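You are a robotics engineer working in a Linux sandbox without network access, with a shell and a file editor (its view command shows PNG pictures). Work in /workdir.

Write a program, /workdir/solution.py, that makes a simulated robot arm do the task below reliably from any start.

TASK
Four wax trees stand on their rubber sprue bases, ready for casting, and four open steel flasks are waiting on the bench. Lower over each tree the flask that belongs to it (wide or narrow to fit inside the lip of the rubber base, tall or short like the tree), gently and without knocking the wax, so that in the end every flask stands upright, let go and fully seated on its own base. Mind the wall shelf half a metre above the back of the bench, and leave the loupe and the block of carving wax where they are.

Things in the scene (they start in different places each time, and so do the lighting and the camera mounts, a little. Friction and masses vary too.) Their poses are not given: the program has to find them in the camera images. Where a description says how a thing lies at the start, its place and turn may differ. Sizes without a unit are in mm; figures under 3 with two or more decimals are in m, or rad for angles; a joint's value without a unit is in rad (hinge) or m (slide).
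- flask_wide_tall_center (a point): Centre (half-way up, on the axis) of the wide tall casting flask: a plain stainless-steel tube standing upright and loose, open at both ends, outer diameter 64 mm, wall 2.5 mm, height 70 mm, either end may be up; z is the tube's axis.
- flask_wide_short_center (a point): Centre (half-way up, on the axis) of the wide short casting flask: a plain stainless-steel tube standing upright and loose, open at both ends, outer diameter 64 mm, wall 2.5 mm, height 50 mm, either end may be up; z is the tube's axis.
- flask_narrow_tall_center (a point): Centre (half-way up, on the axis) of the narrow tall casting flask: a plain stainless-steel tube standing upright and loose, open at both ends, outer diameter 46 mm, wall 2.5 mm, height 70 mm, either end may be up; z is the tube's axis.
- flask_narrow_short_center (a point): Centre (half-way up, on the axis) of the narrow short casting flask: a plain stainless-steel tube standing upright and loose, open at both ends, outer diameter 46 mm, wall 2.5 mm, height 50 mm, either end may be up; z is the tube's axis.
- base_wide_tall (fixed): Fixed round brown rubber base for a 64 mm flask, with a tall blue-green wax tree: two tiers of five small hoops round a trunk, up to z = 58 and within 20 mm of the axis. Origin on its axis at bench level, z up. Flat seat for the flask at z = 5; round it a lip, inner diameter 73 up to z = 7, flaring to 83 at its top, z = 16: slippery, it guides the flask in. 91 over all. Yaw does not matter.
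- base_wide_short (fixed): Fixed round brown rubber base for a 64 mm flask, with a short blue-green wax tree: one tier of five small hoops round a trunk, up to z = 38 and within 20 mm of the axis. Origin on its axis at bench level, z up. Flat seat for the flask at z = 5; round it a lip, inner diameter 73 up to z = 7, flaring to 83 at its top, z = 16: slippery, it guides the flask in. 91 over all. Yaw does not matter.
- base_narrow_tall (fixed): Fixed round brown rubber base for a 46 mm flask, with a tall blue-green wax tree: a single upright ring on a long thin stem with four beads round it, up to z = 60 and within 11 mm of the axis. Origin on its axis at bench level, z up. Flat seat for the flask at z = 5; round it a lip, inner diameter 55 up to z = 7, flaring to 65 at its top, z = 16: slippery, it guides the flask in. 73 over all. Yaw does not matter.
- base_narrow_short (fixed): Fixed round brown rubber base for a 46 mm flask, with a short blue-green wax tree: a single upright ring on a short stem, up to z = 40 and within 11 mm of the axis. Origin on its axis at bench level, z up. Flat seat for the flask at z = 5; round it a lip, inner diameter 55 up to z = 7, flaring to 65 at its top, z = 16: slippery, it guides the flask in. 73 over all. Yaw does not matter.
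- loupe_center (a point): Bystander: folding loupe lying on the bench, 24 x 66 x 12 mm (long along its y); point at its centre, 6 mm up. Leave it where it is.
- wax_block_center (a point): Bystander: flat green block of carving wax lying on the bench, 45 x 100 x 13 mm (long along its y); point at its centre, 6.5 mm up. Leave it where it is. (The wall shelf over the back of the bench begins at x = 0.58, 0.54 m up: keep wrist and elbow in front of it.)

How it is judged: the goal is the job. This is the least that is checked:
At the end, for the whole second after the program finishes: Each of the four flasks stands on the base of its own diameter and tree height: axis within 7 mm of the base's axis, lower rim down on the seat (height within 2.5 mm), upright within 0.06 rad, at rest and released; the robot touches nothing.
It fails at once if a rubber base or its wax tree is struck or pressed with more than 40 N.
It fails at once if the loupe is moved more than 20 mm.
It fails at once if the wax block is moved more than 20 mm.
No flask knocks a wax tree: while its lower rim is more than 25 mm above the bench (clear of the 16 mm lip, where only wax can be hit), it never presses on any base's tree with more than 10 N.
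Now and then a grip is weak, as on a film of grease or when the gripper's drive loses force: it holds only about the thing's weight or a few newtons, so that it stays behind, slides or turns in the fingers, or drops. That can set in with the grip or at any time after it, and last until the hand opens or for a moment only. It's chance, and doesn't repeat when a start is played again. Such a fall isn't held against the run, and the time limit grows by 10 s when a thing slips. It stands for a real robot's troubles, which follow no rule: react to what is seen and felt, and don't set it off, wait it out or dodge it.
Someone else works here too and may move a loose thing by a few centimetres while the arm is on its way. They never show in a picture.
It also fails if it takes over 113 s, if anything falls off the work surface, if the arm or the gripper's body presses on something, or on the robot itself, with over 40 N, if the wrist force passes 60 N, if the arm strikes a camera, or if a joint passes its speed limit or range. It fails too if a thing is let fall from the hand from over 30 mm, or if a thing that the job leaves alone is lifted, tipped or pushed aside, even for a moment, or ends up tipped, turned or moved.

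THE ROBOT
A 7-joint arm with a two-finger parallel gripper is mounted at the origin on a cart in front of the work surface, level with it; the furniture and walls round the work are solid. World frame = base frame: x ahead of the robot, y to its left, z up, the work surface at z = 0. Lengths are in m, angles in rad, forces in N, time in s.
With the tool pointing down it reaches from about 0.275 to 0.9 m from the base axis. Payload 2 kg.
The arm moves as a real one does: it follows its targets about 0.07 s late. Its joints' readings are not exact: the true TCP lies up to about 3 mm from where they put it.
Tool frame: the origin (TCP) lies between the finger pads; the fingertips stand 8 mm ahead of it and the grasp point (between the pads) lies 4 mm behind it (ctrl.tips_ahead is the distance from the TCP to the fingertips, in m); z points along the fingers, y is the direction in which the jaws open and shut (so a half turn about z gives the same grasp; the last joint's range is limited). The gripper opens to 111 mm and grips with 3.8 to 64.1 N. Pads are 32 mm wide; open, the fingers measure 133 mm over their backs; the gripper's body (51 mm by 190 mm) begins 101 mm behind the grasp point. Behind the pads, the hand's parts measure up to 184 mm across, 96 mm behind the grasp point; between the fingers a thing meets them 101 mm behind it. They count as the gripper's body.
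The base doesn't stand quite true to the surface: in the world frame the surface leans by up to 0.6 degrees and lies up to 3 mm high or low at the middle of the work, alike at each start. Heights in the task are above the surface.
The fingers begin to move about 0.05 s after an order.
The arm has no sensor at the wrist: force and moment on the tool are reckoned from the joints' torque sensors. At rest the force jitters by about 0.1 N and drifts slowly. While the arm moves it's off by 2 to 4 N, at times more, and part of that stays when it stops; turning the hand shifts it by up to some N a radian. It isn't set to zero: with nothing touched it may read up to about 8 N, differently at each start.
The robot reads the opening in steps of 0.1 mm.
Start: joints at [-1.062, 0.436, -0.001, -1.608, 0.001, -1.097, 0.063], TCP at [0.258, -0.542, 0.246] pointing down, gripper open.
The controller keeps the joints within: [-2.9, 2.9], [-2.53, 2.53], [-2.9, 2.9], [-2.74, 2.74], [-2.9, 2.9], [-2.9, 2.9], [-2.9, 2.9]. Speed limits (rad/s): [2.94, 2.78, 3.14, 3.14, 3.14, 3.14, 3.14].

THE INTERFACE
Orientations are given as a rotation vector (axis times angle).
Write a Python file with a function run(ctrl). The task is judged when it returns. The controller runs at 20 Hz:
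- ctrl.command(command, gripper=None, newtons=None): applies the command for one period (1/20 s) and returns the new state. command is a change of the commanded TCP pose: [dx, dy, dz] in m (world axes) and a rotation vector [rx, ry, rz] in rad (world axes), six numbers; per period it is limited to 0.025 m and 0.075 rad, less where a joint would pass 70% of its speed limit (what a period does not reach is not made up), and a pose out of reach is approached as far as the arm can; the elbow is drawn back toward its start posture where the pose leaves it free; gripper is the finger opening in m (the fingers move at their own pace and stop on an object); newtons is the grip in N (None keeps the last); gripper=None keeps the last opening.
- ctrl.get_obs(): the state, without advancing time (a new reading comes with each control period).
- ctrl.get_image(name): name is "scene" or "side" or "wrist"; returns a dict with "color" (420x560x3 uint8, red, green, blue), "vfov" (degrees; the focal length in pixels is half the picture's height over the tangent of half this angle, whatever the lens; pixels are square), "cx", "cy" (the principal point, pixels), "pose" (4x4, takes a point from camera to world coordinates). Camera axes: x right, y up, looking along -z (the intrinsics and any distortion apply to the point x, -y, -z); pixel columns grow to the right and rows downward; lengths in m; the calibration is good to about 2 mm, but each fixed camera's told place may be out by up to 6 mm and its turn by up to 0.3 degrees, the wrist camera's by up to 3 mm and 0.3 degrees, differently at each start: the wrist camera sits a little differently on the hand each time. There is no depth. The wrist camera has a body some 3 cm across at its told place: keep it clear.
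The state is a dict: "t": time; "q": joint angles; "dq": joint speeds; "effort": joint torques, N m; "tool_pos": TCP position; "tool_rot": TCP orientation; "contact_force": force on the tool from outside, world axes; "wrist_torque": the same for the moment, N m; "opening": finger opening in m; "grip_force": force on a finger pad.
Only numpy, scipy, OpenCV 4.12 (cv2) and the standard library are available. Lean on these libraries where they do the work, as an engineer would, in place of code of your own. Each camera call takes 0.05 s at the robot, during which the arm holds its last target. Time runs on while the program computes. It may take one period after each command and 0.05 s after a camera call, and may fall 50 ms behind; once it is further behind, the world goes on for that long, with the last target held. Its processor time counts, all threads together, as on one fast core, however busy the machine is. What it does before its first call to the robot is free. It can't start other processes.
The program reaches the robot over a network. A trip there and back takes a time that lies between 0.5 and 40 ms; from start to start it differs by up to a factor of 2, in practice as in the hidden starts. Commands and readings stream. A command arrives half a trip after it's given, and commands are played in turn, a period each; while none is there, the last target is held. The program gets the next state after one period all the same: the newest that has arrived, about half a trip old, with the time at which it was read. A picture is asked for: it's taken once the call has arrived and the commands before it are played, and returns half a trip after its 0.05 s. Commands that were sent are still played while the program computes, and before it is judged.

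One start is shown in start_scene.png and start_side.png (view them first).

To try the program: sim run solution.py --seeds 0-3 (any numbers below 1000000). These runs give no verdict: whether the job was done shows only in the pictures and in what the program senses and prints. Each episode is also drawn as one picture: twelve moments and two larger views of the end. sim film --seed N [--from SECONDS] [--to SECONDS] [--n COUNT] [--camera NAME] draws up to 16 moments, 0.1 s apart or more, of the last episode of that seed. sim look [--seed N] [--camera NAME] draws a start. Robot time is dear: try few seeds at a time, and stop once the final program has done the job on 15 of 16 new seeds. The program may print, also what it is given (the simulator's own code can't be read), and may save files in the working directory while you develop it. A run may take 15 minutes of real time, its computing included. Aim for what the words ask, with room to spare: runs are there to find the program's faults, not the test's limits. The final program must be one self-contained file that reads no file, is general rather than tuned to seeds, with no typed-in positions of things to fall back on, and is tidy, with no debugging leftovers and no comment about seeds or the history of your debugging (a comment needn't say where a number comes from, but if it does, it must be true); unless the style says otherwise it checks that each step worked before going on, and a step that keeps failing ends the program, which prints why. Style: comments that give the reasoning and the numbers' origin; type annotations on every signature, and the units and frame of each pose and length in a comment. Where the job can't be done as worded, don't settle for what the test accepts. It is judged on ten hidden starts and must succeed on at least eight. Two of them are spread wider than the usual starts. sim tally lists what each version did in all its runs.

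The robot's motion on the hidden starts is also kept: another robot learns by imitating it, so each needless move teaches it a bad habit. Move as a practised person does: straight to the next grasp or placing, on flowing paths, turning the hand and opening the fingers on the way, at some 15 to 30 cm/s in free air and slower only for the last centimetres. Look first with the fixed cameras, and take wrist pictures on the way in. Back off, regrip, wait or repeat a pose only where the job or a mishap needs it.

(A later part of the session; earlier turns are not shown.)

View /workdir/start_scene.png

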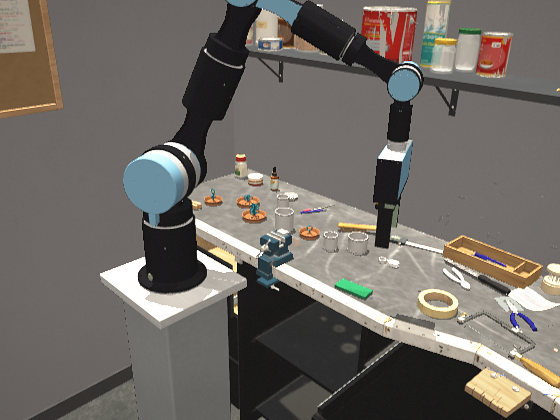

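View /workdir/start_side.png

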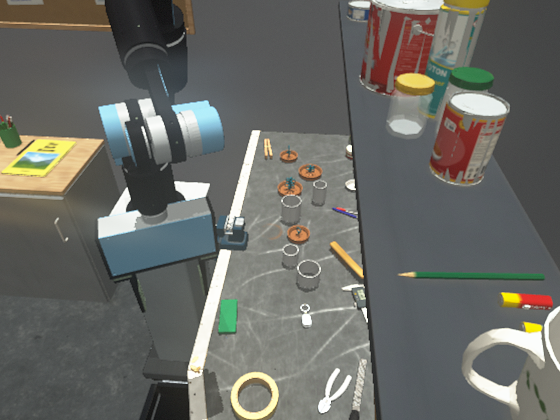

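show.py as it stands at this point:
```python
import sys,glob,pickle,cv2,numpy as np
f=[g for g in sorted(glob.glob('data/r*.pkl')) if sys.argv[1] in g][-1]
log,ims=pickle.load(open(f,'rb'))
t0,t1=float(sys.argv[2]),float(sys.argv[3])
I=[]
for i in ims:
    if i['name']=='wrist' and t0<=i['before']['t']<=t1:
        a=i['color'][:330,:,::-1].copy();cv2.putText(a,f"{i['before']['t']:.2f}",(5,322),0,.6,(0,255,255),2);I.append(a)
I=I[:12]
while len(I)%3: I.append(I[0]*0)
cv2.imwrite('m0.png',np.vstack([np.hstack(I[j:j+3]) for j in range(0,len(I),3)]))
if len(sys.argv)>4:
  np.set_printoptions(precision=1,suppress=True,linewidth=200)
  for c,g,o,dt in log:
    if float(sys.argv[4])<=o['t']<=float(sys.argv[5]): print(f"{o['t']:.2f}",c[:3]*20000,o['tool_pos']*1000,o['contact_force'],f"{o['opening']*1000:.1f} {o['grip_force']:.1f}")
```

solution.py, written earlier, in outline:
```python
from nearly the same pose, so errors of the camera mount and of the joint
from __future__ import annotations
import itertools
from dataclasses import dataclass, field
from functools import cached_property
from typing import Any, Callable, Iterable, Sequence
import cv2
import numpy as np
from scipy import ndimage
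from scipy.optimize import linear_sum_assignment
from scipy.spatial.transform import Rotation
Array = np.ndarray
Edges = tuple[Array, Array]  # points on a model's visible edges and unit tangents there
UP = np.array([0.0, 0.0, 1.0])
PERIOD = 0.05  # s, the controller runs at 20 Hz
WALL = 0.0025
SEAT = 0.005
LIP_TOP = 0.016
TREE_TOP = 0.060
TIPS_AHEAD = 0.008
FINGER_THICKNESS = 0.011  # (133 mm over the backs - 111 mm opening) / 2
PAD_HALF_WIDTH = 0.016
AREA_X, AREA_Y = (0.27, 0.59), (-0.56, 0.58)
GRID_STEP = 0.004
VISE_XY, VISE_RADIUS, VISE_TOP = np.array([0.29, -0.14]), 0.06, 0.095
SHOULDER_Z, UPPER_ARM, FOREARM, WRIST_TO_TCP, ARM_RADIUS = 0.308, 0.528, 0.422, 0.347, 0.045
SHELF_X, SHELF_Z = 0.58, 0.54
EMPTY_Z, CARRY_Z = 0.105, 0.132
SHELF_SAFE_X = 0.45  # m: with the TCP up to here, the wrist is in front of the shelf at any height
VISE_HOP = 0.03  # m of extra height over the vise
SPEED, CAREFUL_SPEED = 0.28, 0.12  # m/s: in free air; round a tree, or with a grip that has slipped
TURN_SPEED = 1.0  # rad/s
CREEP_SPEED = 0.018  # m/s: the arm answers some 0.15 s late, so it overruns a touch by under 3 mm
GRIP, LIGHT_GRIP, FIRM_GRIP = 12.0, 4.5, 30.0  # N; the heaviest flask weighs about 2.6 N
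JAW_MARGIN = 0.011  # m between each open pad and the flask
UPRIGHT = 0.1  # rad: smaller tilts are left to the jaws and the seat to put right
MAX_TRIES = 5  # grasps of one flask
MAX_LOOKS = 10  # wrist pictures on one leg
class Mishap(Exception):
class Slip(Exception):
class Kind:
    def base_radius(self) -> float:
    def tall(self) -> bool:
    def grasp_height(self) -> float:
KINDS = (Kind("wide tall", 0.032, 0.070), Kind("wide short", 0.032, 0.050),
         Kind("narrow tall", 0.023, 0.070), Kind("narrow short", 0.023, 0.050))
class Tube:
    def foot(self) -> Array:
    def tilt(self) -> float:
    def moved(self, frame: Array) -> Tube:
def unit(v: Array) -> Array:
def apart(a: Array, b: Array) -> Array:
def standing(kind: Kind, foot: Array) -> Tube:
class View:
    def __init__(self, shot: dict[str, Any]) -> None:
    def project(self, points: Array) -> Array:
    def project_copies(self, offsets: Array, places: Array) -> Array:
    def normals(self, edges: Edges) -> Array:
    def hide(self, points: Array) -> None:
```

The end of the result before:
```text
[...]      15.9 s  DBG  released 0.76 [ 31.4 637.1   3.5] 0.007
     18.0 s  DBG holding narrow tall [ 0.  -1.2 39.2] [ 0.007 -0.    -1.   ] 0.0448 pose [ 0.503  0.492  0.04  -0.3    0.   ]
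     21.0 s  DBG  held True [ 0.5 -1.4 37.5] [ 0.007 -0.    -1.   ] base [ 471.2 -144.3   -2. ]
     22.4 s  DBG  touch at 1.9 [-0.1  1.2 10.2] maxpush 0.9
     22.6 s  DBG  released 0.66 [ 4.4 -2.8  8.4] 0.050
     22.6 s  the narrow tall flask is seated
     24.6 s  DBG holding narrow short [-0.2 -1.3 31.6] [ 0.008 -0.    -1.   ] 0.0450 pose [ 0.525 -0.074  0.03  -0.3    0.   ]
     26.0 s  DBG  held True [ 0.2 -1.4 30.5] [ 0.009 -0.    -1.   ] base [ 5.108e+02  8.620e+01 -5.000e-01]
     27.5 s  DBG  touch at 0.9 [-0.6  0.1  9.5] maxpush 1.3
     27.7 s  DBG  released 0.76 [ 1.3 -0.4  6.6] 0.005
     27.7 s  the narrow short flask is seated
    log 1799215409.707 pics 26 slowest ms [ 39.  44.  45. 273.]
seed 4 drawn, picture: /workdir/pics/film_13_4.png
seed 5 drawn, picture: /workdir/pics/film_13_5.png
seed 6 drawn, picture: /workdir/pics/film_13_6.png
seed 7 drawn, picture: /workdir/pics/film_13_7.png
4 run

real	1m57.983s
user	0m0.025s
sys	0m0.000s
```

```bash
cd /workdir; python3 show.py 406.270 10 15.0; cp m0.png m1.png; python3 show.py 409.707 14 23 22.0 23; python3 - <<'E'
import pickle,numpy as np
np.set_printoptions(precision=1,suppress=True,linewidth=200)
log,ims=pickle.load(open('/workdir/data/r1799215385.512.pkl','rb'))
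for c,g,o,dt in log:
    if 2.9<o['t']<3.7 or 5.7<o['t']<6.7: print(f"{o['t']:.2f}",c[:3]*20000,o['tool_pos']*1000,o['contact_force'],f"{o['opening']*1000:.1f} {o['grip_force']:.1f}")
E
```

View /workdir/m1.png

View /workdir/m0.png

```text
22.03 [  0.    0.  -51.4] [ 469.7 -145.8   51.1] [-0.4 -1.6 -2. ] 44.8 4.5
22.08 [  0.    0.  -38.9] [ 469.6 -145.8   48.2] [-0.3 -1.5 -2. ] 44.8 4.5
22.13 [  0.    0.  -24.4] [ 469.7 -145.8   46.3] [-0.5 -1.8 -2.5] 44.8 4.5
22.18 [  0.    0.  -18.3] [ 469.9 -145.9   45.2] [-0.8 -1.7 -2.2] 44.8 4.5
22.23 [  0.   0. -18.] [ 470.3 -145.9   44.7] [-0.9 -1.4 -1.8] 44.8 4.5
22.28 [  0.   0. -18.] [ 470.7 -146.    44.4] [-0.8 -1.6 -1.5] 44.8 4.5
22.33 [  0.   0. -18.] [ 470.9 -146.    43.9] [-0.7 -1.6 -1.1] 44.8 4.5
22.38 [  0.   0. -18.] [ 471.1 -146.    43.2] [-0.8 -1.7 -1. ] 44.8 4.5
22.43 [  0.   0. -18.] [ 471.1 -146.1   42.5] [-0.9 -0.4  8.5] 44.8 4.5
22.48 [0. 0. 0.] [ 471.2 -146.1   41.9] [-1.2  0.8 21.4] 44.8 12.0
22.53 [0. 0. 0.] [ 471.3 -146.1   41.3] [-0.2 -1.6  0.9] 51.0 0.0
22.58 [0. 0. 0.] [ 471.  -146.    40.8] [-0.5 -1.1  0.5] 61.2 0.0
22.69 [0.  0.  3.7] [ 470.7 -146.    40.5] [-0.3 -1.1  0.3] 67.3 0.0
22.74 [ 0.   0.  24.9] [ 470.7 -145.9   40.5] [-0.3 -1.2  0.4] 67.7 0.0
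22.79 [ 0.   0.  62.7] [ 470.2 -145.8   40.7] [ 0.  -1.4 -0.1] 68.0 0.0
22.84 [  0.    0.  108.5] [ 468.9 -145.3   42.1] [ 0.  -1.6 -1. ] 68.0 0.0
22.89 [  0.    0.  152.1] [ 467.8 -144.7   45.8] [-0.8 -0.7 -1. ] 68.0 0.0
22.94 [  0.    0.  183.8] [ 467.6 -144.8   52.5] [-1.1 -2.1 -1.1] 68.0 0.0
22.99 [  0.    0.  196.5] [ 468.  -145.1   61.6] [-1.2 -1.9  0.1] 68.0 0.0
2.92 [   0.     0.  -153.2] [ 437.1 -115.3   62.7] [-0.4 -5.3  0. ] 86.0 0.0
2.98 [   0.     0.  -131.9] [ 436.7 -115.3   54.4] [ 0.2 -5.5 -0.8] 86.0 0.0
3.02 [  0.    0.  -99.7] [ 436.3 -115.3   47. ] [-0.5 -5.6 -1.1] 86.0 0.0
3.08 [  0.    0.  -63.4] [ 435.8 -115.3   41. ] [-1.1 -5.1 -2.3] 86.0 0.0
3.12 [  0.    0.  -30.5] [ 435.3 -115.1   36.8] [-1.3 -5.3 -1.7] 86.0 0.0
3.17 [ 0.   0.  -8.1] [ 435.1 -114.8   34.7] [-1.1 -5.8 -1.2] 86.0 0.0
3.23 [ 0.   0.  -0.2] [ 435.  -114.6   34.3] [-1.  -5.8 -0.8] 86.0 0.0
3.27 [0. 0. 0.] [ 435.1 -114.4   34.8] [-1.8 -5.7 -0.8] 86.0 0.0
3.33 [0. 0. 0.] [ 435.6 -114.4   35.6] [-1.7 -5.9 -0.7] 79.7 0.0
3.38 [0. 0. 0.] [ 436.3 -114.5   36.3] [-1.7 -5.9 -1. ] 68.1 0.0
3.42 [0. 0. 0.] [ 436.7 -114.5   36.7] [-1.4 -5.6 -4. ] 64.8 12.0
3.52 [0.  0.  3.1] [ 437.  -114.5   37. ] [-1.6 -5.8 -4.6] 64.8 12.0
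3.58 [ 0.   0.  20.8] [ 437.1 -114.4   37.2] [-1.5 -5.8 -4.4] 64.8 12.0
3.62 [ 0.   0.  53.7] [ 436.9 -114.3   37.5] [-1.4 -6.  -4.9] 64.8 12.0
3.67 [ 0.   0.  96.7] [ 436.  -114.2   38.7] [-1.3 -5.8 -5.8] 64.8 12.0
5.72 [  0.    0.  -95.7] [498.5  55.1  60.3] [ 0.2 -6.1 -3.3] 64.8 12.0
5.78 [  0.    0.  -73.4] [498.3  55.1  55.1] [-0.2 -6.1 -3.4] 64.8 12.0
5.83 [  0.    0.  -53.8] [498.   55.1  50.7] [-0.9 -6.5 -3.4] 65.0 4.5
5.88 [  0.    0.  -42.2] [497.8  55.   47.6] [-1.2 -6.  -3.2] 65.0 4.5
5.92 [  0.    0.  -27.2] [497.9  55.   45.5] [-1.  -5.9 -3.5] 65.0 4.5
5.97 [  0.    0.  -18.9] [498.2  55.1  44.3] [-0.5 -5.5 -3.1] 65.0 4.5
6.03 [  0.   0. -18.] [498.4  55.1  43.7] [-0.9 -5.1 -2.9] 65.0 4.5
6.08 [  0.   0. -18.] [498.7  55.1  43.3] [-0.4 -5.5 -2.7] 65.0 4.5
6.12 [  0.   0. -18.] [498.9  55.2  42.8] [-0.5 -5.4 -2.7] 65.0 4.5
6.17 [  0.   0. -18.] [499.1  55.2  42.2] [-0.7 -5.5 -2.7] 65.0 4.5
6.22 [  0.   0. -18.] [499.1  55.2  41.5] [-1.  -4.7  8.1] 65.0 4.5
6.28 [0. 0. 0.] [499.2  55.2  40.9] [-2.7 -3.5 21.3] 64.8 12.0
6.33 [0. 0. 0.] [499.3  55.2  40.4] [-0.5 -5.4  0.3] 71.0 0.0
6.38 [0. 0. 0.] [499.1  55.2  39.9] [-0.3 -5.4 -0.1] 80.3 0.0
6.48 [0.  0.  3.7] [498.6  55.1  39.5] [-0.4 -5.  -0.2] 85.4 0.0
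6.53 [ 0.   0.  24.8] [498.5  55.2  39.5] [-0.4 -4.9 -0.2] 79.5 0.0
6.58 [ 0.   0.  62.3] [498.1  55.1  39.8] [-0.4 -5.2 -0.9] 72.1 0.0
6.63 [  0.    0.  108.1] [497.3  54.9  41.3] [-0.3 -5.5 -2.2] 69.4 0.0
6.68 [  0.    0.  151.9] [496.5  54.7  45.2] [ 0.  -5.9 -2.4] 68.4 0.0
```

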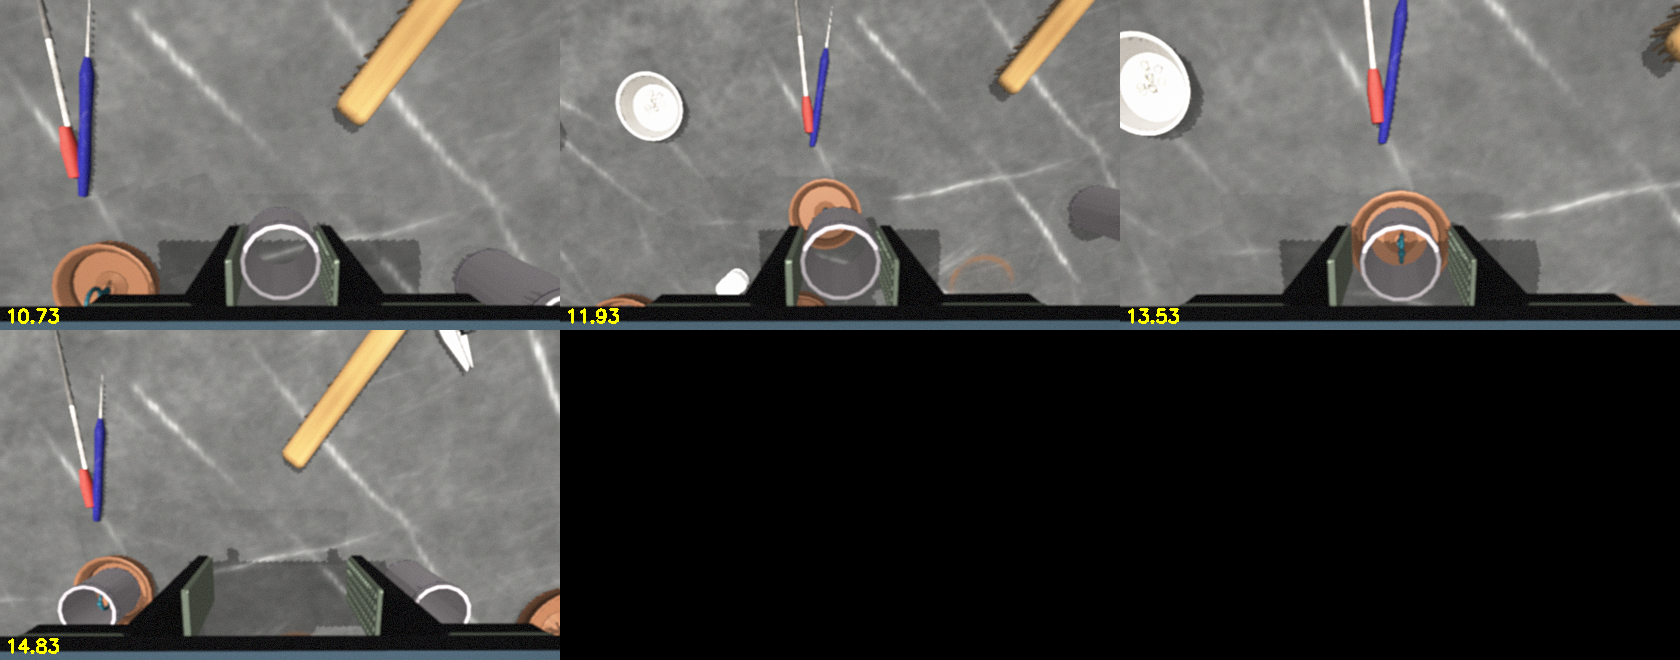

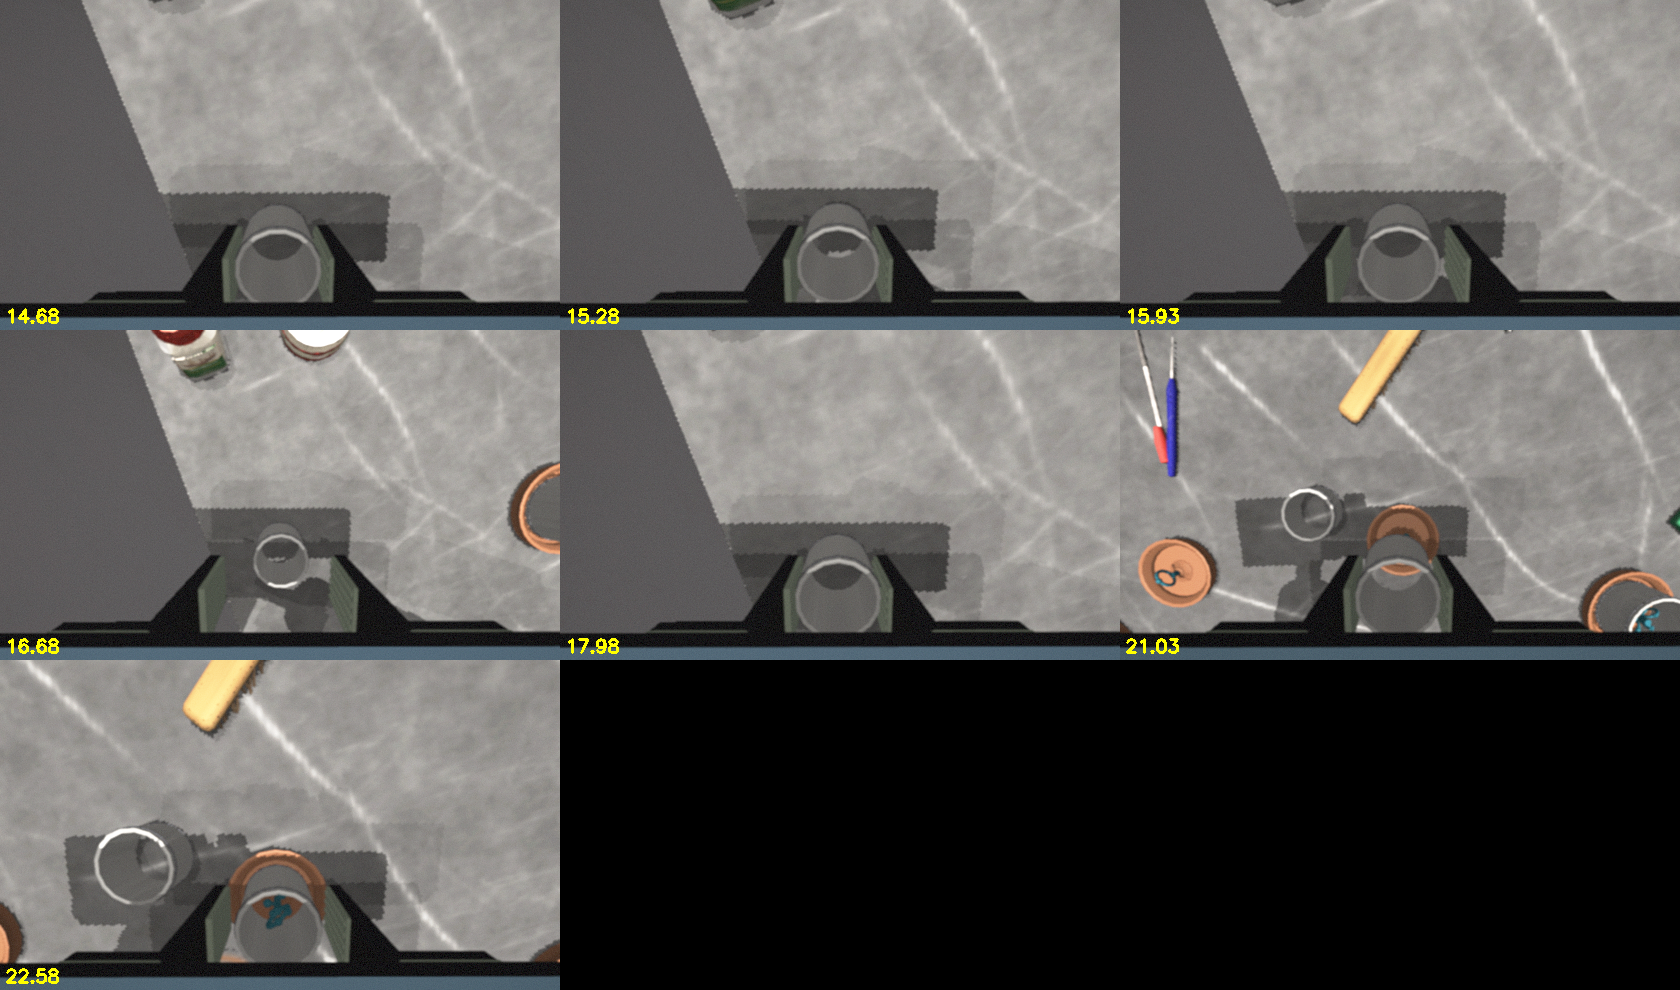

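```bash
cd /workdir; cat > t4.py <<'E'
from solution import *
import pickle,glob
np.set_printoptions(precision=1,suppress=True)
def views(f):
    log,ims=pickle.load(open(f,'rb'));W=[i for i in ims if i['name']=='wrist']
    o=W[0]['before'];T=np.eye(4);T[:3,:3]=Rotation.from_rotvec(o['tool_rot']).as_matrix();T[:3,3]=o['tool_pos'];X=np.linalg.inv(W[0]['pose'])@T
    for i in W:
        v=View(i);v.tool=v.pose@X;v.hide_hand(i['before']['opening']);yield v,i['before']
if __name__=='__main__':
  for f in sorted(glob.glob('data/r*.pkl'))[1:]:
    print(f);last=[];held=None
    for v,o in views(f):
        if o['grip_force']<3:
            held=None;last=find_standing(v) or last;continue
        if held is None:
            t=min(last,key=lambda t:apart(t.centre,v.tool[:3,3]));held=t.moved(np.linalg.inv(v.tool));print(' ',t.kind.name,held.foot*1000)
        t=held.moved(v.tool);top=t.centre+t.axis*t.kind.height/2
        for r in (.004,.001):
            m=match_edges(v,v.tone,tube_edges(t,v.eye,40),top,[v.tool[:3,0]*r,v.tool[:3,1]*r]);t=Tube(t.kind,t.centre+m.shift,t.axis)
        m2,t2=fit_tube(v,t,[0.06*v.tool[:3,1]]);m3,t3=fit_tube(v,t)
        I=np.linalg.inv(v.tool)
        print(f"     {o['t']:.1f} lat {m.score:.2f} {t.moved(I).foot*1000} | z {m3.score:.2f} {t3.moved(I).foot*1000} | free {m2.score:.2f} {t2.moved(I).foot*1000} {t2.moved(I).axis[0]:.3f} seen {m.seen:.2f}")
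E
python3 t4.py
```

```text
data/r1799214941.713.pkl
  narrow tall [ 0.2 -0.2 39. ]
     3.0 lat 0.67 [-0.   0.1 39. ] | z 0.67 [ 0.1  0.1 38.6] | free 0.65 [-0.1  0.1 39.2] 0.002 seen 0.53
     3.6 lat 0.59 [ 0.1  0.  39. ] | z 0.61 [ 0.2 -0.  38.4] | free 0.64 [-0.2  0.  39.6] 0.005 seen 0.53
     5.4 lat 0.57 [-0.1  0.2 39. ] | z 0.56 [ 0.2  0.2 37.8] | free 0.59 [-0.   0.2 37.5] 0.007 seen 0.52
     6.2 lat 0.60 [-0.1  0.1 39. ] | z 0.60 [-0.1  0.1 39.1] | free 0.58 [ 0.1  0.3 37.8] 0.003 seen 0.53
  wide short [ 0.   0.4 31.5]
     10.4 lat 0.73 [-0.1  0.1 31.5] | z 0.73 [-0.1  0.1 31.4] | free 0.75 [-0.2  0.1 31.4] 0.004 seen 0.61
     11.1 lat 0.55 [-0.1  0.1 31.5] | z 0.55 [-0.   0.1 30.9] | free 0.56 [-0.3  0.2 30.7] 0.009 seen 0.61
     11.7 lat 0.57 [-0.2  0.1 31.5] | z 0.57 [ 0.   0.1 30.7] | free 0.57 [-0.3  0.2 31.2] 0.010 seen 0.61
  narrow short [-0.4 -0.4 31.5]
     16.1 lat 0.62 [-0.1  0.1 31.5] | z 0.71 [ 0.7  0.1 29.1] | free 0.71 [ 0.7  0.2 29.1] 0.003 seen 0.67
     16.8 lat 0.53 [ 0.   0.1 31.5] | z 0.59 [ 0.7  0.2 29.4] | free 0.59 [ 0.3  0.1 30. ] 0.005 seen 0.68
     17.9 lat 0.40 [ 0.4  0.4 31.5] | z 0.43 [-0.8  0.3 37.1] | free 0.52 [ 0.3  0.3 28.3] 0.021 seen 0.68
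     18.7 lat 0.54 [-0.1  0.2 31.5] | z 0.59 [ 0.7  0.2 29.2] | free 0.63 [ 0.6  0.3 29.2] 0.006 seen 0.68
  wide tall [-0.3 -0.5 39.6]
     22.6 lat 0.70 [-0.3 -0.1 39.6] | z 0.70 [-0.4 -0.1 39.9] | free 0.74 [-0.4 -0.1 39.9] 0.004 seen 0.51
     23.2 lat 0.61 [-0.2 -0.  39.6] | z 0.62 [-0.2  0.1 39.9] | free 0.61 [-0.4 -0.  39.8] 0.005 seen 0.50
     25.0 lat 0.58 [-0.3 -0.2 39.6] | z 0.58 [-0.3 -0.1 39.7] | free 0.58 [-0.6 -0.1 40. ] 0.007 seen 0.51
     25.8 lat 0.61 [-0.2  0.1 39.6] | z 0.62 [-0.2 -0.  39.4] | free 0.64 [-0.5 -0.  39.7] 0.006 seen 0.50
data/r1799214954.358.pkl
  narrow tall [ 0.2 -0.2 39. ]
     2.9 lat 0.60 [-0.1 -0.6 39. ] | z 0.62 [ 0.1 -0.6 38.1] | free 0.64 [-0.  -0.6 37.5] 0.007 seen 0.52
     3.5 lat 0.58 [-0.  -0.7 39. ] | z 0.60 [ 0.2 -0.7 38.4] | free 0.64 [-0.  -0.7 38.1] 0.008 seen 0.53
     5.6 lat 0.62 [ 0.  -0.6 39. ] | z 0.62 [ 0.1 -0.5 38.9] | free 0.62 [-0.1 -0.6 38.8] 0.005 seen 0.52
     6.4 lat 0.59 [-0.1 -0.7 39. ] | z 0.60 [ 0.4 -0.5 38. ] | free 0.61 [ 0.2 -0.5 38. ] 0.004 seen 0.52
  wide tall [-0.1 -0.6 39.5]
     10.8 lat 0.68 [ 0.6 -0.7 39.5] | z 0.71 [ 1.  -0.6 38. ] | free 0.71 [ 0.4 -0.6 39.4] 0.007 seen 0.53
     11.4 lat 0.68 [ 0.6 -0.7 39.5] | z 0.69 [ 0.8 -0.7 38.5] | free 0.71 [ 0.5 -0.7 39.2] 0.006 seen 0.53
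     13.5 lat 0.71 [ 0.7 -0.7 39.5] | z 0.71 [ 0.9 -0.7 38.9] | free 0.72 [ 0.5 -0.8 39.3] 0.008 seen 0.53
     14.3 lat 0.56 [ 0.5 -0.7 39.5] | z 0.67 [ 1.5 -0.6 35.7] | free 0.78 [ 0.4 -0.6 37.6] 0.014 seen 0.53
  wide short [-0.4 -0.7 31.6]
     18.6 lat 0.73 [-0.  -0.8 31.6] | z 0.71 [ 0.2 -0.8 31.1] | free 0.75 [-0.1 -0.8 31.5] 0.005 seen 0.61
     19.3 lat 0.67 [-0.1 -0.7 31.6] | z 0.68 [ 0.3 -0.8 30.4] | free 0.71 [-0.1 -0.7 30.8] 0.009 seen 0.61
     19.9 lat 0.73 [ 0.  -0.7 31.6] | z 0.73 [ 0.2 -0.6 31.2] | free 0.76 [-0.3 -0.7 31.8] 0.009 seen 0.61
  narrow short [-0.1 -0.3 31.5]
     24.2 lat 0.66 [ 0.4 -0.7 31.5] | z 0.69 [ 1.1 -0.6 29.8] | free 0.68 [ 1.1 -0.6 29.6] 0.004 seen 0.69
     24.9 lat 0.64 [ 0.4 -0.6 31.5] | z 0.66 [ 1.1 -0.6 29.8] | free 0.66 [ 0.7 -0.6 30. ] 0.010 seen 0.69
     25.9 lat 0.59 [ 0.8 -0.4 31.5] | z 0.60 [ 1.3 -0.4 29.8] | free 0.62 [ 0.5 -0.4 31. ] 0.011 seen 0.69
data/r1799214971.994.pkl
  narrow short [-0.  -0.3 31.2]
     2.9 lat 0.65 [-1.  -2.6 31.2] | z 0.70 [-0.6 -2.7 30. ] | free 0.69 [-0.1 -2.7 29.2] -0.004 seen 0.62
     3.6 lat 0.67 [-1.  -2.6 31.2] | z 0.68 [-0.7 -2.5 30.3] | free 0.70 [-0.  -2.6 29.4] -0.009 seen 0.62
     4.6 lat 0.70 [-1.  -2.6 31.2] | z 0.76 [-0.5 -2.7 29.8] | free 0.72 [-0.2 -2.7 29.6] -0.006 seen 0.62
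  wide short [ 0.1 -0.5 31.4]
     8.8 lat 0.68 [ 0.3 -2.7 31.4] | z 0.66 [ 0.6 -2.7 30.5] | free 0.68 [ 0.8 -2.7 30.1] -0.003 seen 0.62
     9.4 lat 0.67 [ 0.3 -2.6 31.4] | z 0.67 [ 0.6 -2.8 30.3] | free 0.69 [ 0.9 -2.8 29.8] -0.003 seen 0.62
     10.2 lat 0.71 [ 0.4 -2.7 31.4] | z 0.75 [ 0.6 -2.7 30.5] | free 0.75 [ 0.8 -2.7 30.3] -0.003 seen 0.62
     11.0 lat 0.71 [ 0.4 -2.7 31.4] | z 0.76 [ 0.6 -2.7 30.6] | free 0.73 [ 0.7 -2.7 30.2] -0.002 seen 0.62
  wide tall [-0.4  0.  39.7]
     15.7 lat 0.66 [-0.3 -2.5 39.7] | z 0.69 [-0.2 -2.5 39.4] | free 0.70 [ 0.1 -2.5 38.7] -0.002 seen 0.54
  wide tall [-0.6 -0.6 39.7]
     17.9 lat 0.68 [-0.6 -2.6 39.7] | z 0.68 [-0.6 -2.6 40. ] | free 0.69 [-0.4 -2.6 39.3] -0.001 seen 0.52
     18.5 lat 0.59 [-0.5 -2.8 39.7] | z 0.60 [-0.6 -2.7 39.8] | free 0.61 [ 0.1 -2.8 38.4] -0.004 seen 0.52
     19.8 lat 0.63 [-0.5 -2.6 39.7] | z 0.66 [-0.4 -2.6 38.8] | free 0.69 [ 0.3 -2.8 37.9] -0.005 seen 0.52
     20.6 lat 0.66 [-0.5 -2.7 39.7] | z 0.69 [-0.5 -2.6 39.7] | free 0.68 [-0.3 -2.7 39.3] -0.002 seen 0.52
  narrow tall [-0.2  0.  39.5]
     24.7 lat 0.71 [-0.  -2.3 39.5] | z 0.69 [ 0.1 -2.4 39.1] | free 0.68 [ 0.  -2.4 39.2] 0.002 seen 0.54
     25.3 lat 0.70 [ 0.  -2.4 39.5] | z 0.68 [ 0.1 -2.5 38.9] | free 0.70 [ 0.6 -2.5 38.3] -0.002 seen 0.54
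     26.0 lat 0.76 [ 0.1 -2.5 39.5] | z 0.75 [ 0.1 -2.5 39.2] | free 0.76 [ 0.4 -2.6 38.6] -0.001 seen 0.55
data/r1799214972.952.pkl
  narrow short [ 0.1 -0.2 31.1]
     2.9 lat 0.68 [-1.   0.  31.1] | z 0.74 [-1.7 -0.1 33.4] | free 0.76 [-1.9 -0.1 33.5] 0.004 seen 0.65
     3.5 lat 0.73 [-0.7 -0.1 31.1] | z 0.73 [-0.7 -0.1 31.1] | free 0.72 [-0.8 -0.  31.2] 0.000 seen 0.65
     6.3 lat 0.77 [-0.7 -0.2 31.1] | z 0.75 [-0.9 -0.1 31.7] | free 0.76 [-1.  -0.2 31.8] 0.000 seen 0.65
     7.1 lat 0.74 [-0.7 -0.1 31.1] | z 0.75 [-0.9 -0.1 31.8] | free 0.76 [-0.8 -0.  31.4] -0.001 seen 0.65
  narrow tall [-0.2 -0.4 39.3]
     11.1 lat 0.72 [-0.3  0.1 39.3] | z 0.72 [ 0.1  0.  38.1] | free 0.74 [-0.2  0.1 38.1] 0.006 seen 0.51
     11.7 lat 0.59 [-0.1 -0.  39.3] | z 0.68 [ 0.8 -0.  36.3] | free 0.72 [ 0.5  0.  36.7] 0.006 seen 0.51
     12.8 lat 0.69 [-0.1  0.1 39.3] | z 0.76 [ 0.9  0.  35.8] | free 0.80 [ 0.6  0.1 36.1] 0.005 seen 0.52
  wide short [-0.3 -0.2 31.7]
     16.7 lat 0.62 [-1.4 -0.  31.7] | z 0.70 [-2.1 -0.1 34.8] | free 0.70 [-2.5  0.  35.3] 0.009 seen 0.58
     17.4 lat 0.67 [-1.1 -0.2 31.7] | z 0.70 [-1.4 -0.2 32.7] | free 0.69 [-1.6 -0.2 33.2] 0.004 seen 0.57
     18.2 lat 0.74 [-1.3 -0.  31.7] | z 0.75 [-1.7 -0.1 33.3] | free 0.74 [-1.8 -0.1 33.5] 0.005 seen 0.58
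  wide tall [-0.5 -0.1 39.5]
     22.5 lat 0.73 [-1.4  0.  39.5] | z 0.72 [-1.3  0.1 38.8] | free 0.72 [-1.3  0.1 38.8] 0.001 seen 0.54
     23.1 lat 0.61 [-1.3 -0.3 39.5] | z 0.72 [-0.6 -0.3 36.3] | free 0.75 [-0.4 -0.3 36. ] -0.000 seen 0.54
     24.4 lat 0.66 [-1.3 -0.1 39.5] | z 0.73 [-0.7 -0.1 37.2] | free 0.73 [-0.4 -0.1 36.5] -0.001 seen 0.54
     25.2 lat 0.66 [-1.3 -0.1 39.5] | z 0.72 [-0.7 -0.1 37. ] | free 0.72 [-0.4 -0.1 36.3] -0.002 seen 0.54
data/r1799215385.512.pkl
  wide tall [-0.5 -0.6 39.9]
     3.4 lat 0.62 [-0.3  0.2 39.9] | z 0.64 [-0.5  0.3 41.1] | free 0.63 [-0.6  0.4 41.5] 0.002 seen 0.54
     4.8 lat 0.63 [-0.3  0.5 39.9] | z 0.77 [ 0.7 -0.  35.5] | free 0.78 [ 1.   0.  35.3] -0.003 seen 0.55
  narrow short [ 0.1 -0.4 31.4]
     8.5 lat 0.57 [-0.6  0.2 31.4] | z 0.60 [-0.4  0.2 30.7] | free 0.61 [-0.6  0.3 30.7] 0.006 seen 0.66
     10.5 lat 0.63 [-0.4  0.3 31.4] | z 0.72 [ 0.4  0.2 28.7] | free 0.72 [ 0.2  0.2 28.9] 0.003 seen 0.66
  narrow tall [-0.1 -1.  39.7]
     14.4 lat 0.56 [-0.   0.4 39.7] | z 0.55 [ 0.1  0.3 39.1] | free 0.54 [ 0.6  0.4 38.7] -0.004 seen 0.53
     17.1 lat 0.64 [-0.   0.4 39.7] | z 0.64 [ 0.1  0.5 39.2] | free 0.67 [-0.3  0.4 39.5] 0.006 seen 0.53
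     17.9 lat 0.60 [ 0.1  0.4 39.7] | z 0.63 [ 0.8  0.3 37.3] | free 0.66 [ 0.8  0.3 38.4] -0.006 seen 0.53
  wide short [ 0.3  0.  31.5]
     22.3 lat 0.57 [ 0.3  0.2 31.5] | z 0.62 [ 0.5  0.2 30.6] | free 0.63 [-0.2  0.2 31.4] 0.010 seen 0.61
     23.6 lat 0.61 [ 0.4  0.2 31.5] | z 0.67 [ 0.7  0.2 29.9] | free 0.67 [ 0.9  0.2 29.5] -0.002 seen 0.61
data/r1799215400.915.pkl
  wide short [-0.  -0.5 31.5]
     3.6 lat 0.60 [ 0.7 -0.6 31.5] | z 0.61 [ 0.7 -0.5 31.6] | free 0.59 [ 0.5 -0.6 31.7] 0.004 seen 0.62
     4.8 lat 0.59 [ 0.7 -0.4 31.5] | z 0.56 [ 1.1 -0.6 30.3] | free 0.59 [ 1.5 -0.5 29.8] -0.005 seen 0.62
     5.6 lat 0.60 [ 0.7 -0.5 31.5] | z 0.62 [ 0.9 -0.5 30.7] | free 0.61 [ 1.6 -0.5 30.3] -0.012 seen 0.62
     7.6 lat 0.40 [-1.3 -2.9 31.5] | z 0.75 [ 1.7 -1.3 22.9] | free 0.76 [ 1.7 -1.3 22.9] 0.003 seen 0.78
  narrow tall [-0.1  0.5 39.7]
     9.9 lat 0.57 [-0.4 -0.3 39.7] | z 0.57 [ 0.  -0.3 38.5] | free 0.59 [-0.1 -0.3 39. ] 0.001 seen 0.51
     12.1 lat 0.68 [-0.2 -0.3 39.7] | z 0.75 [ 1.3 -0.6 34.3] | free 0.74 [ 1.3 -0.6 33.9] 0.003 seen 0.51
  wide tall [-0.4 -0.3 39.7]
     15.6 lat 0.61 [-0.3 -0.6 39.7] | z 0.61 [-0.4 -0.5 39.7] | free 0.62 [-0.3 -0.6 39.8] 0.001 seen 0.52
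     18.3 lat 0.57 [-0.5 -0.6 39.7] | z 0.59 [-0.2 -0.6 38.5] | free 0.63 [ 0.4 -0.7 38.2] -0.005 seen 0.52
     19.1 lat 0.58 [-0.5 -0.4 39.7] | z 0.62 [ 0.  -0.5 37.7] | free 0.63 [ 0.8 -0.6 36.3] -0.005 seen 0.52
  narrow short [-0.1 -0.5 31.3]
     22.7 lat 0.60 [-0.3 -0.4 31.3] | z 0.66 [ 0.3 -0.4 29.5] | free 0.65 [ 0.3 -0.4 29.5] 0.000 seen 0.69
     23.9 lat 0.64 [-0.2 -0.3 31.3] | z 0.70 [ 0.3 -0.5 29.5] | free 0.70 [ 0.3 -0.4 29.4] 0.002 seen 0.69
data/r1799215406.270.pkl
  wide short [ 0.2 -0.5 31.3]
     3.0 lat 0.59 [ 0.4  0.2 31.3] | z 0.60 [ 0.5  0.2 31.2] | free 0.66 [ 1.3  0.3 30.3] -0.011 seen 0.61
     5.2 lat 0.62 [ 0.4  0.3 31.3] | z 0.61 [ 0.4  0.3 31.3] | free 0.62 [ 0.7  0.3 31. ] -0.004 seen 0.61
     6.0 lat 0.67 [ 0.4  0.4 31.3] | z 0.66 [ 0.5  0.3 31.1] | free 0.68 [ 0.6  0.3 30.8] -0.001 seen 0.61
  narrow short [-0.   0.6 31.6]
     10.7 lat 0.59 [-0.3  0.3 31.6] | z 0.64 [ 0.1  0.3 30.5] | free 0.67 [ 0.7  0.3 30.2] -0.010 seen 0.68
     11.9 lat 0.64 [-0.3  0.3 31.6] | z 0.65 [ 0.1  0.4 30.6] | free 0.68 [ 0.2  0.3 30.9] -0.007 seen 0.68
data/r1799215409.707.pkl
  wide short [-0.1 -0.5 31.6]
     2.8 lat 0.72 [ 0.1 -1.4 31.6] | z 0.71 [ 0.1 -1.4 31.5] | free 0.73 [-0.1 -1.4 31.5] 0.006 seen 0.61
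     3.2 lat 0.76 [-0.  -1.5 31.6] | z 0.80 [ 0.2 -1.5 30.5] | free 0.80 [-0.  -1.4 30.8] 0.005 seen 0.61
     4.1 lat 0.62 [ 0.1 -1.3 31.6] | z 0.76 [ 0.9 -1.4 27.5] | free 0.73 [ 0.4 -1.4 28.9] 0.007 seen 0.61
  wide tall [-0.1 -0.1 39.3]
     8.0 lat 0.74 [ 0.1 -1.4 39.3] | z 0.75 [ 0.2 -1.3 38.9] | free 0.77 [-0.2 -1.4 39.5] 0.005 seen 0.52
     9.7 lat 0.79 [ 0.1 -1.3 39.3] | z 0.80 [ 0.4 -1.4 37.9] | free 0.79 [ 0.2 -1.4 38.2] 0.003 seen 0.52
     10.5 lat 0.78 [ 0.1 -1.2 39.3] | z 0.77 [ 0.2 -1.3 38.7] | free 0.78 [ 0.4 -1.3 38.3] -0.000 seen 0.52
  narrow tall [-0.4 -0.8 39.2]
     14.7 lat 0.74 [ 0.2 -1.3 39.2] | z 0.76 [ 0.5 -1.3 38.3] | free 0.80 [-0.  -1.3 38.8] 0.007 seen 0.52
     15.3 lat 0.56 [ 1.9 -1.6 39.2] | z 0.77 [ 0.2 -1.3 45.5] | free 0.80 [-0.2 -1.2 45.5] 0.008 seen 0.52
  narrow tall [-0.3 -0.4 39.4]
     18.0 lat 0.72 [ 0.3 -1.1 39.4] | z 0.72 [ 0.6 -1.3 38.5] | free 0.76 [-0.1 -1.3 39.6] 0.008 seen 0.49
     21.0 lat 0.68 [ 0.3 -1.3 39.4] | z 0.73 [ 1.1 -1.4 36.8] | free 0.77 [ 0.6 -1.4 37.4] 0.005 seen 0.49
  narrow short [-0.7 -0.6 31.9]
     24.6 lat 0.69 [-0.1 -1.3 31.9] | z 0.68 [ 0.  -1.3 31.5] | free 0.71 [-0.2 -1.3 31.6] 0.008 seen 0.67
     26.0 lat 0.72 [-0.1 -1.3 31.9] | z 0.75 [ 0.4 -1.4 30.5] | free 0.79 [ 0.2 -1.4 30.5] 0.009 seen 0.67
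```

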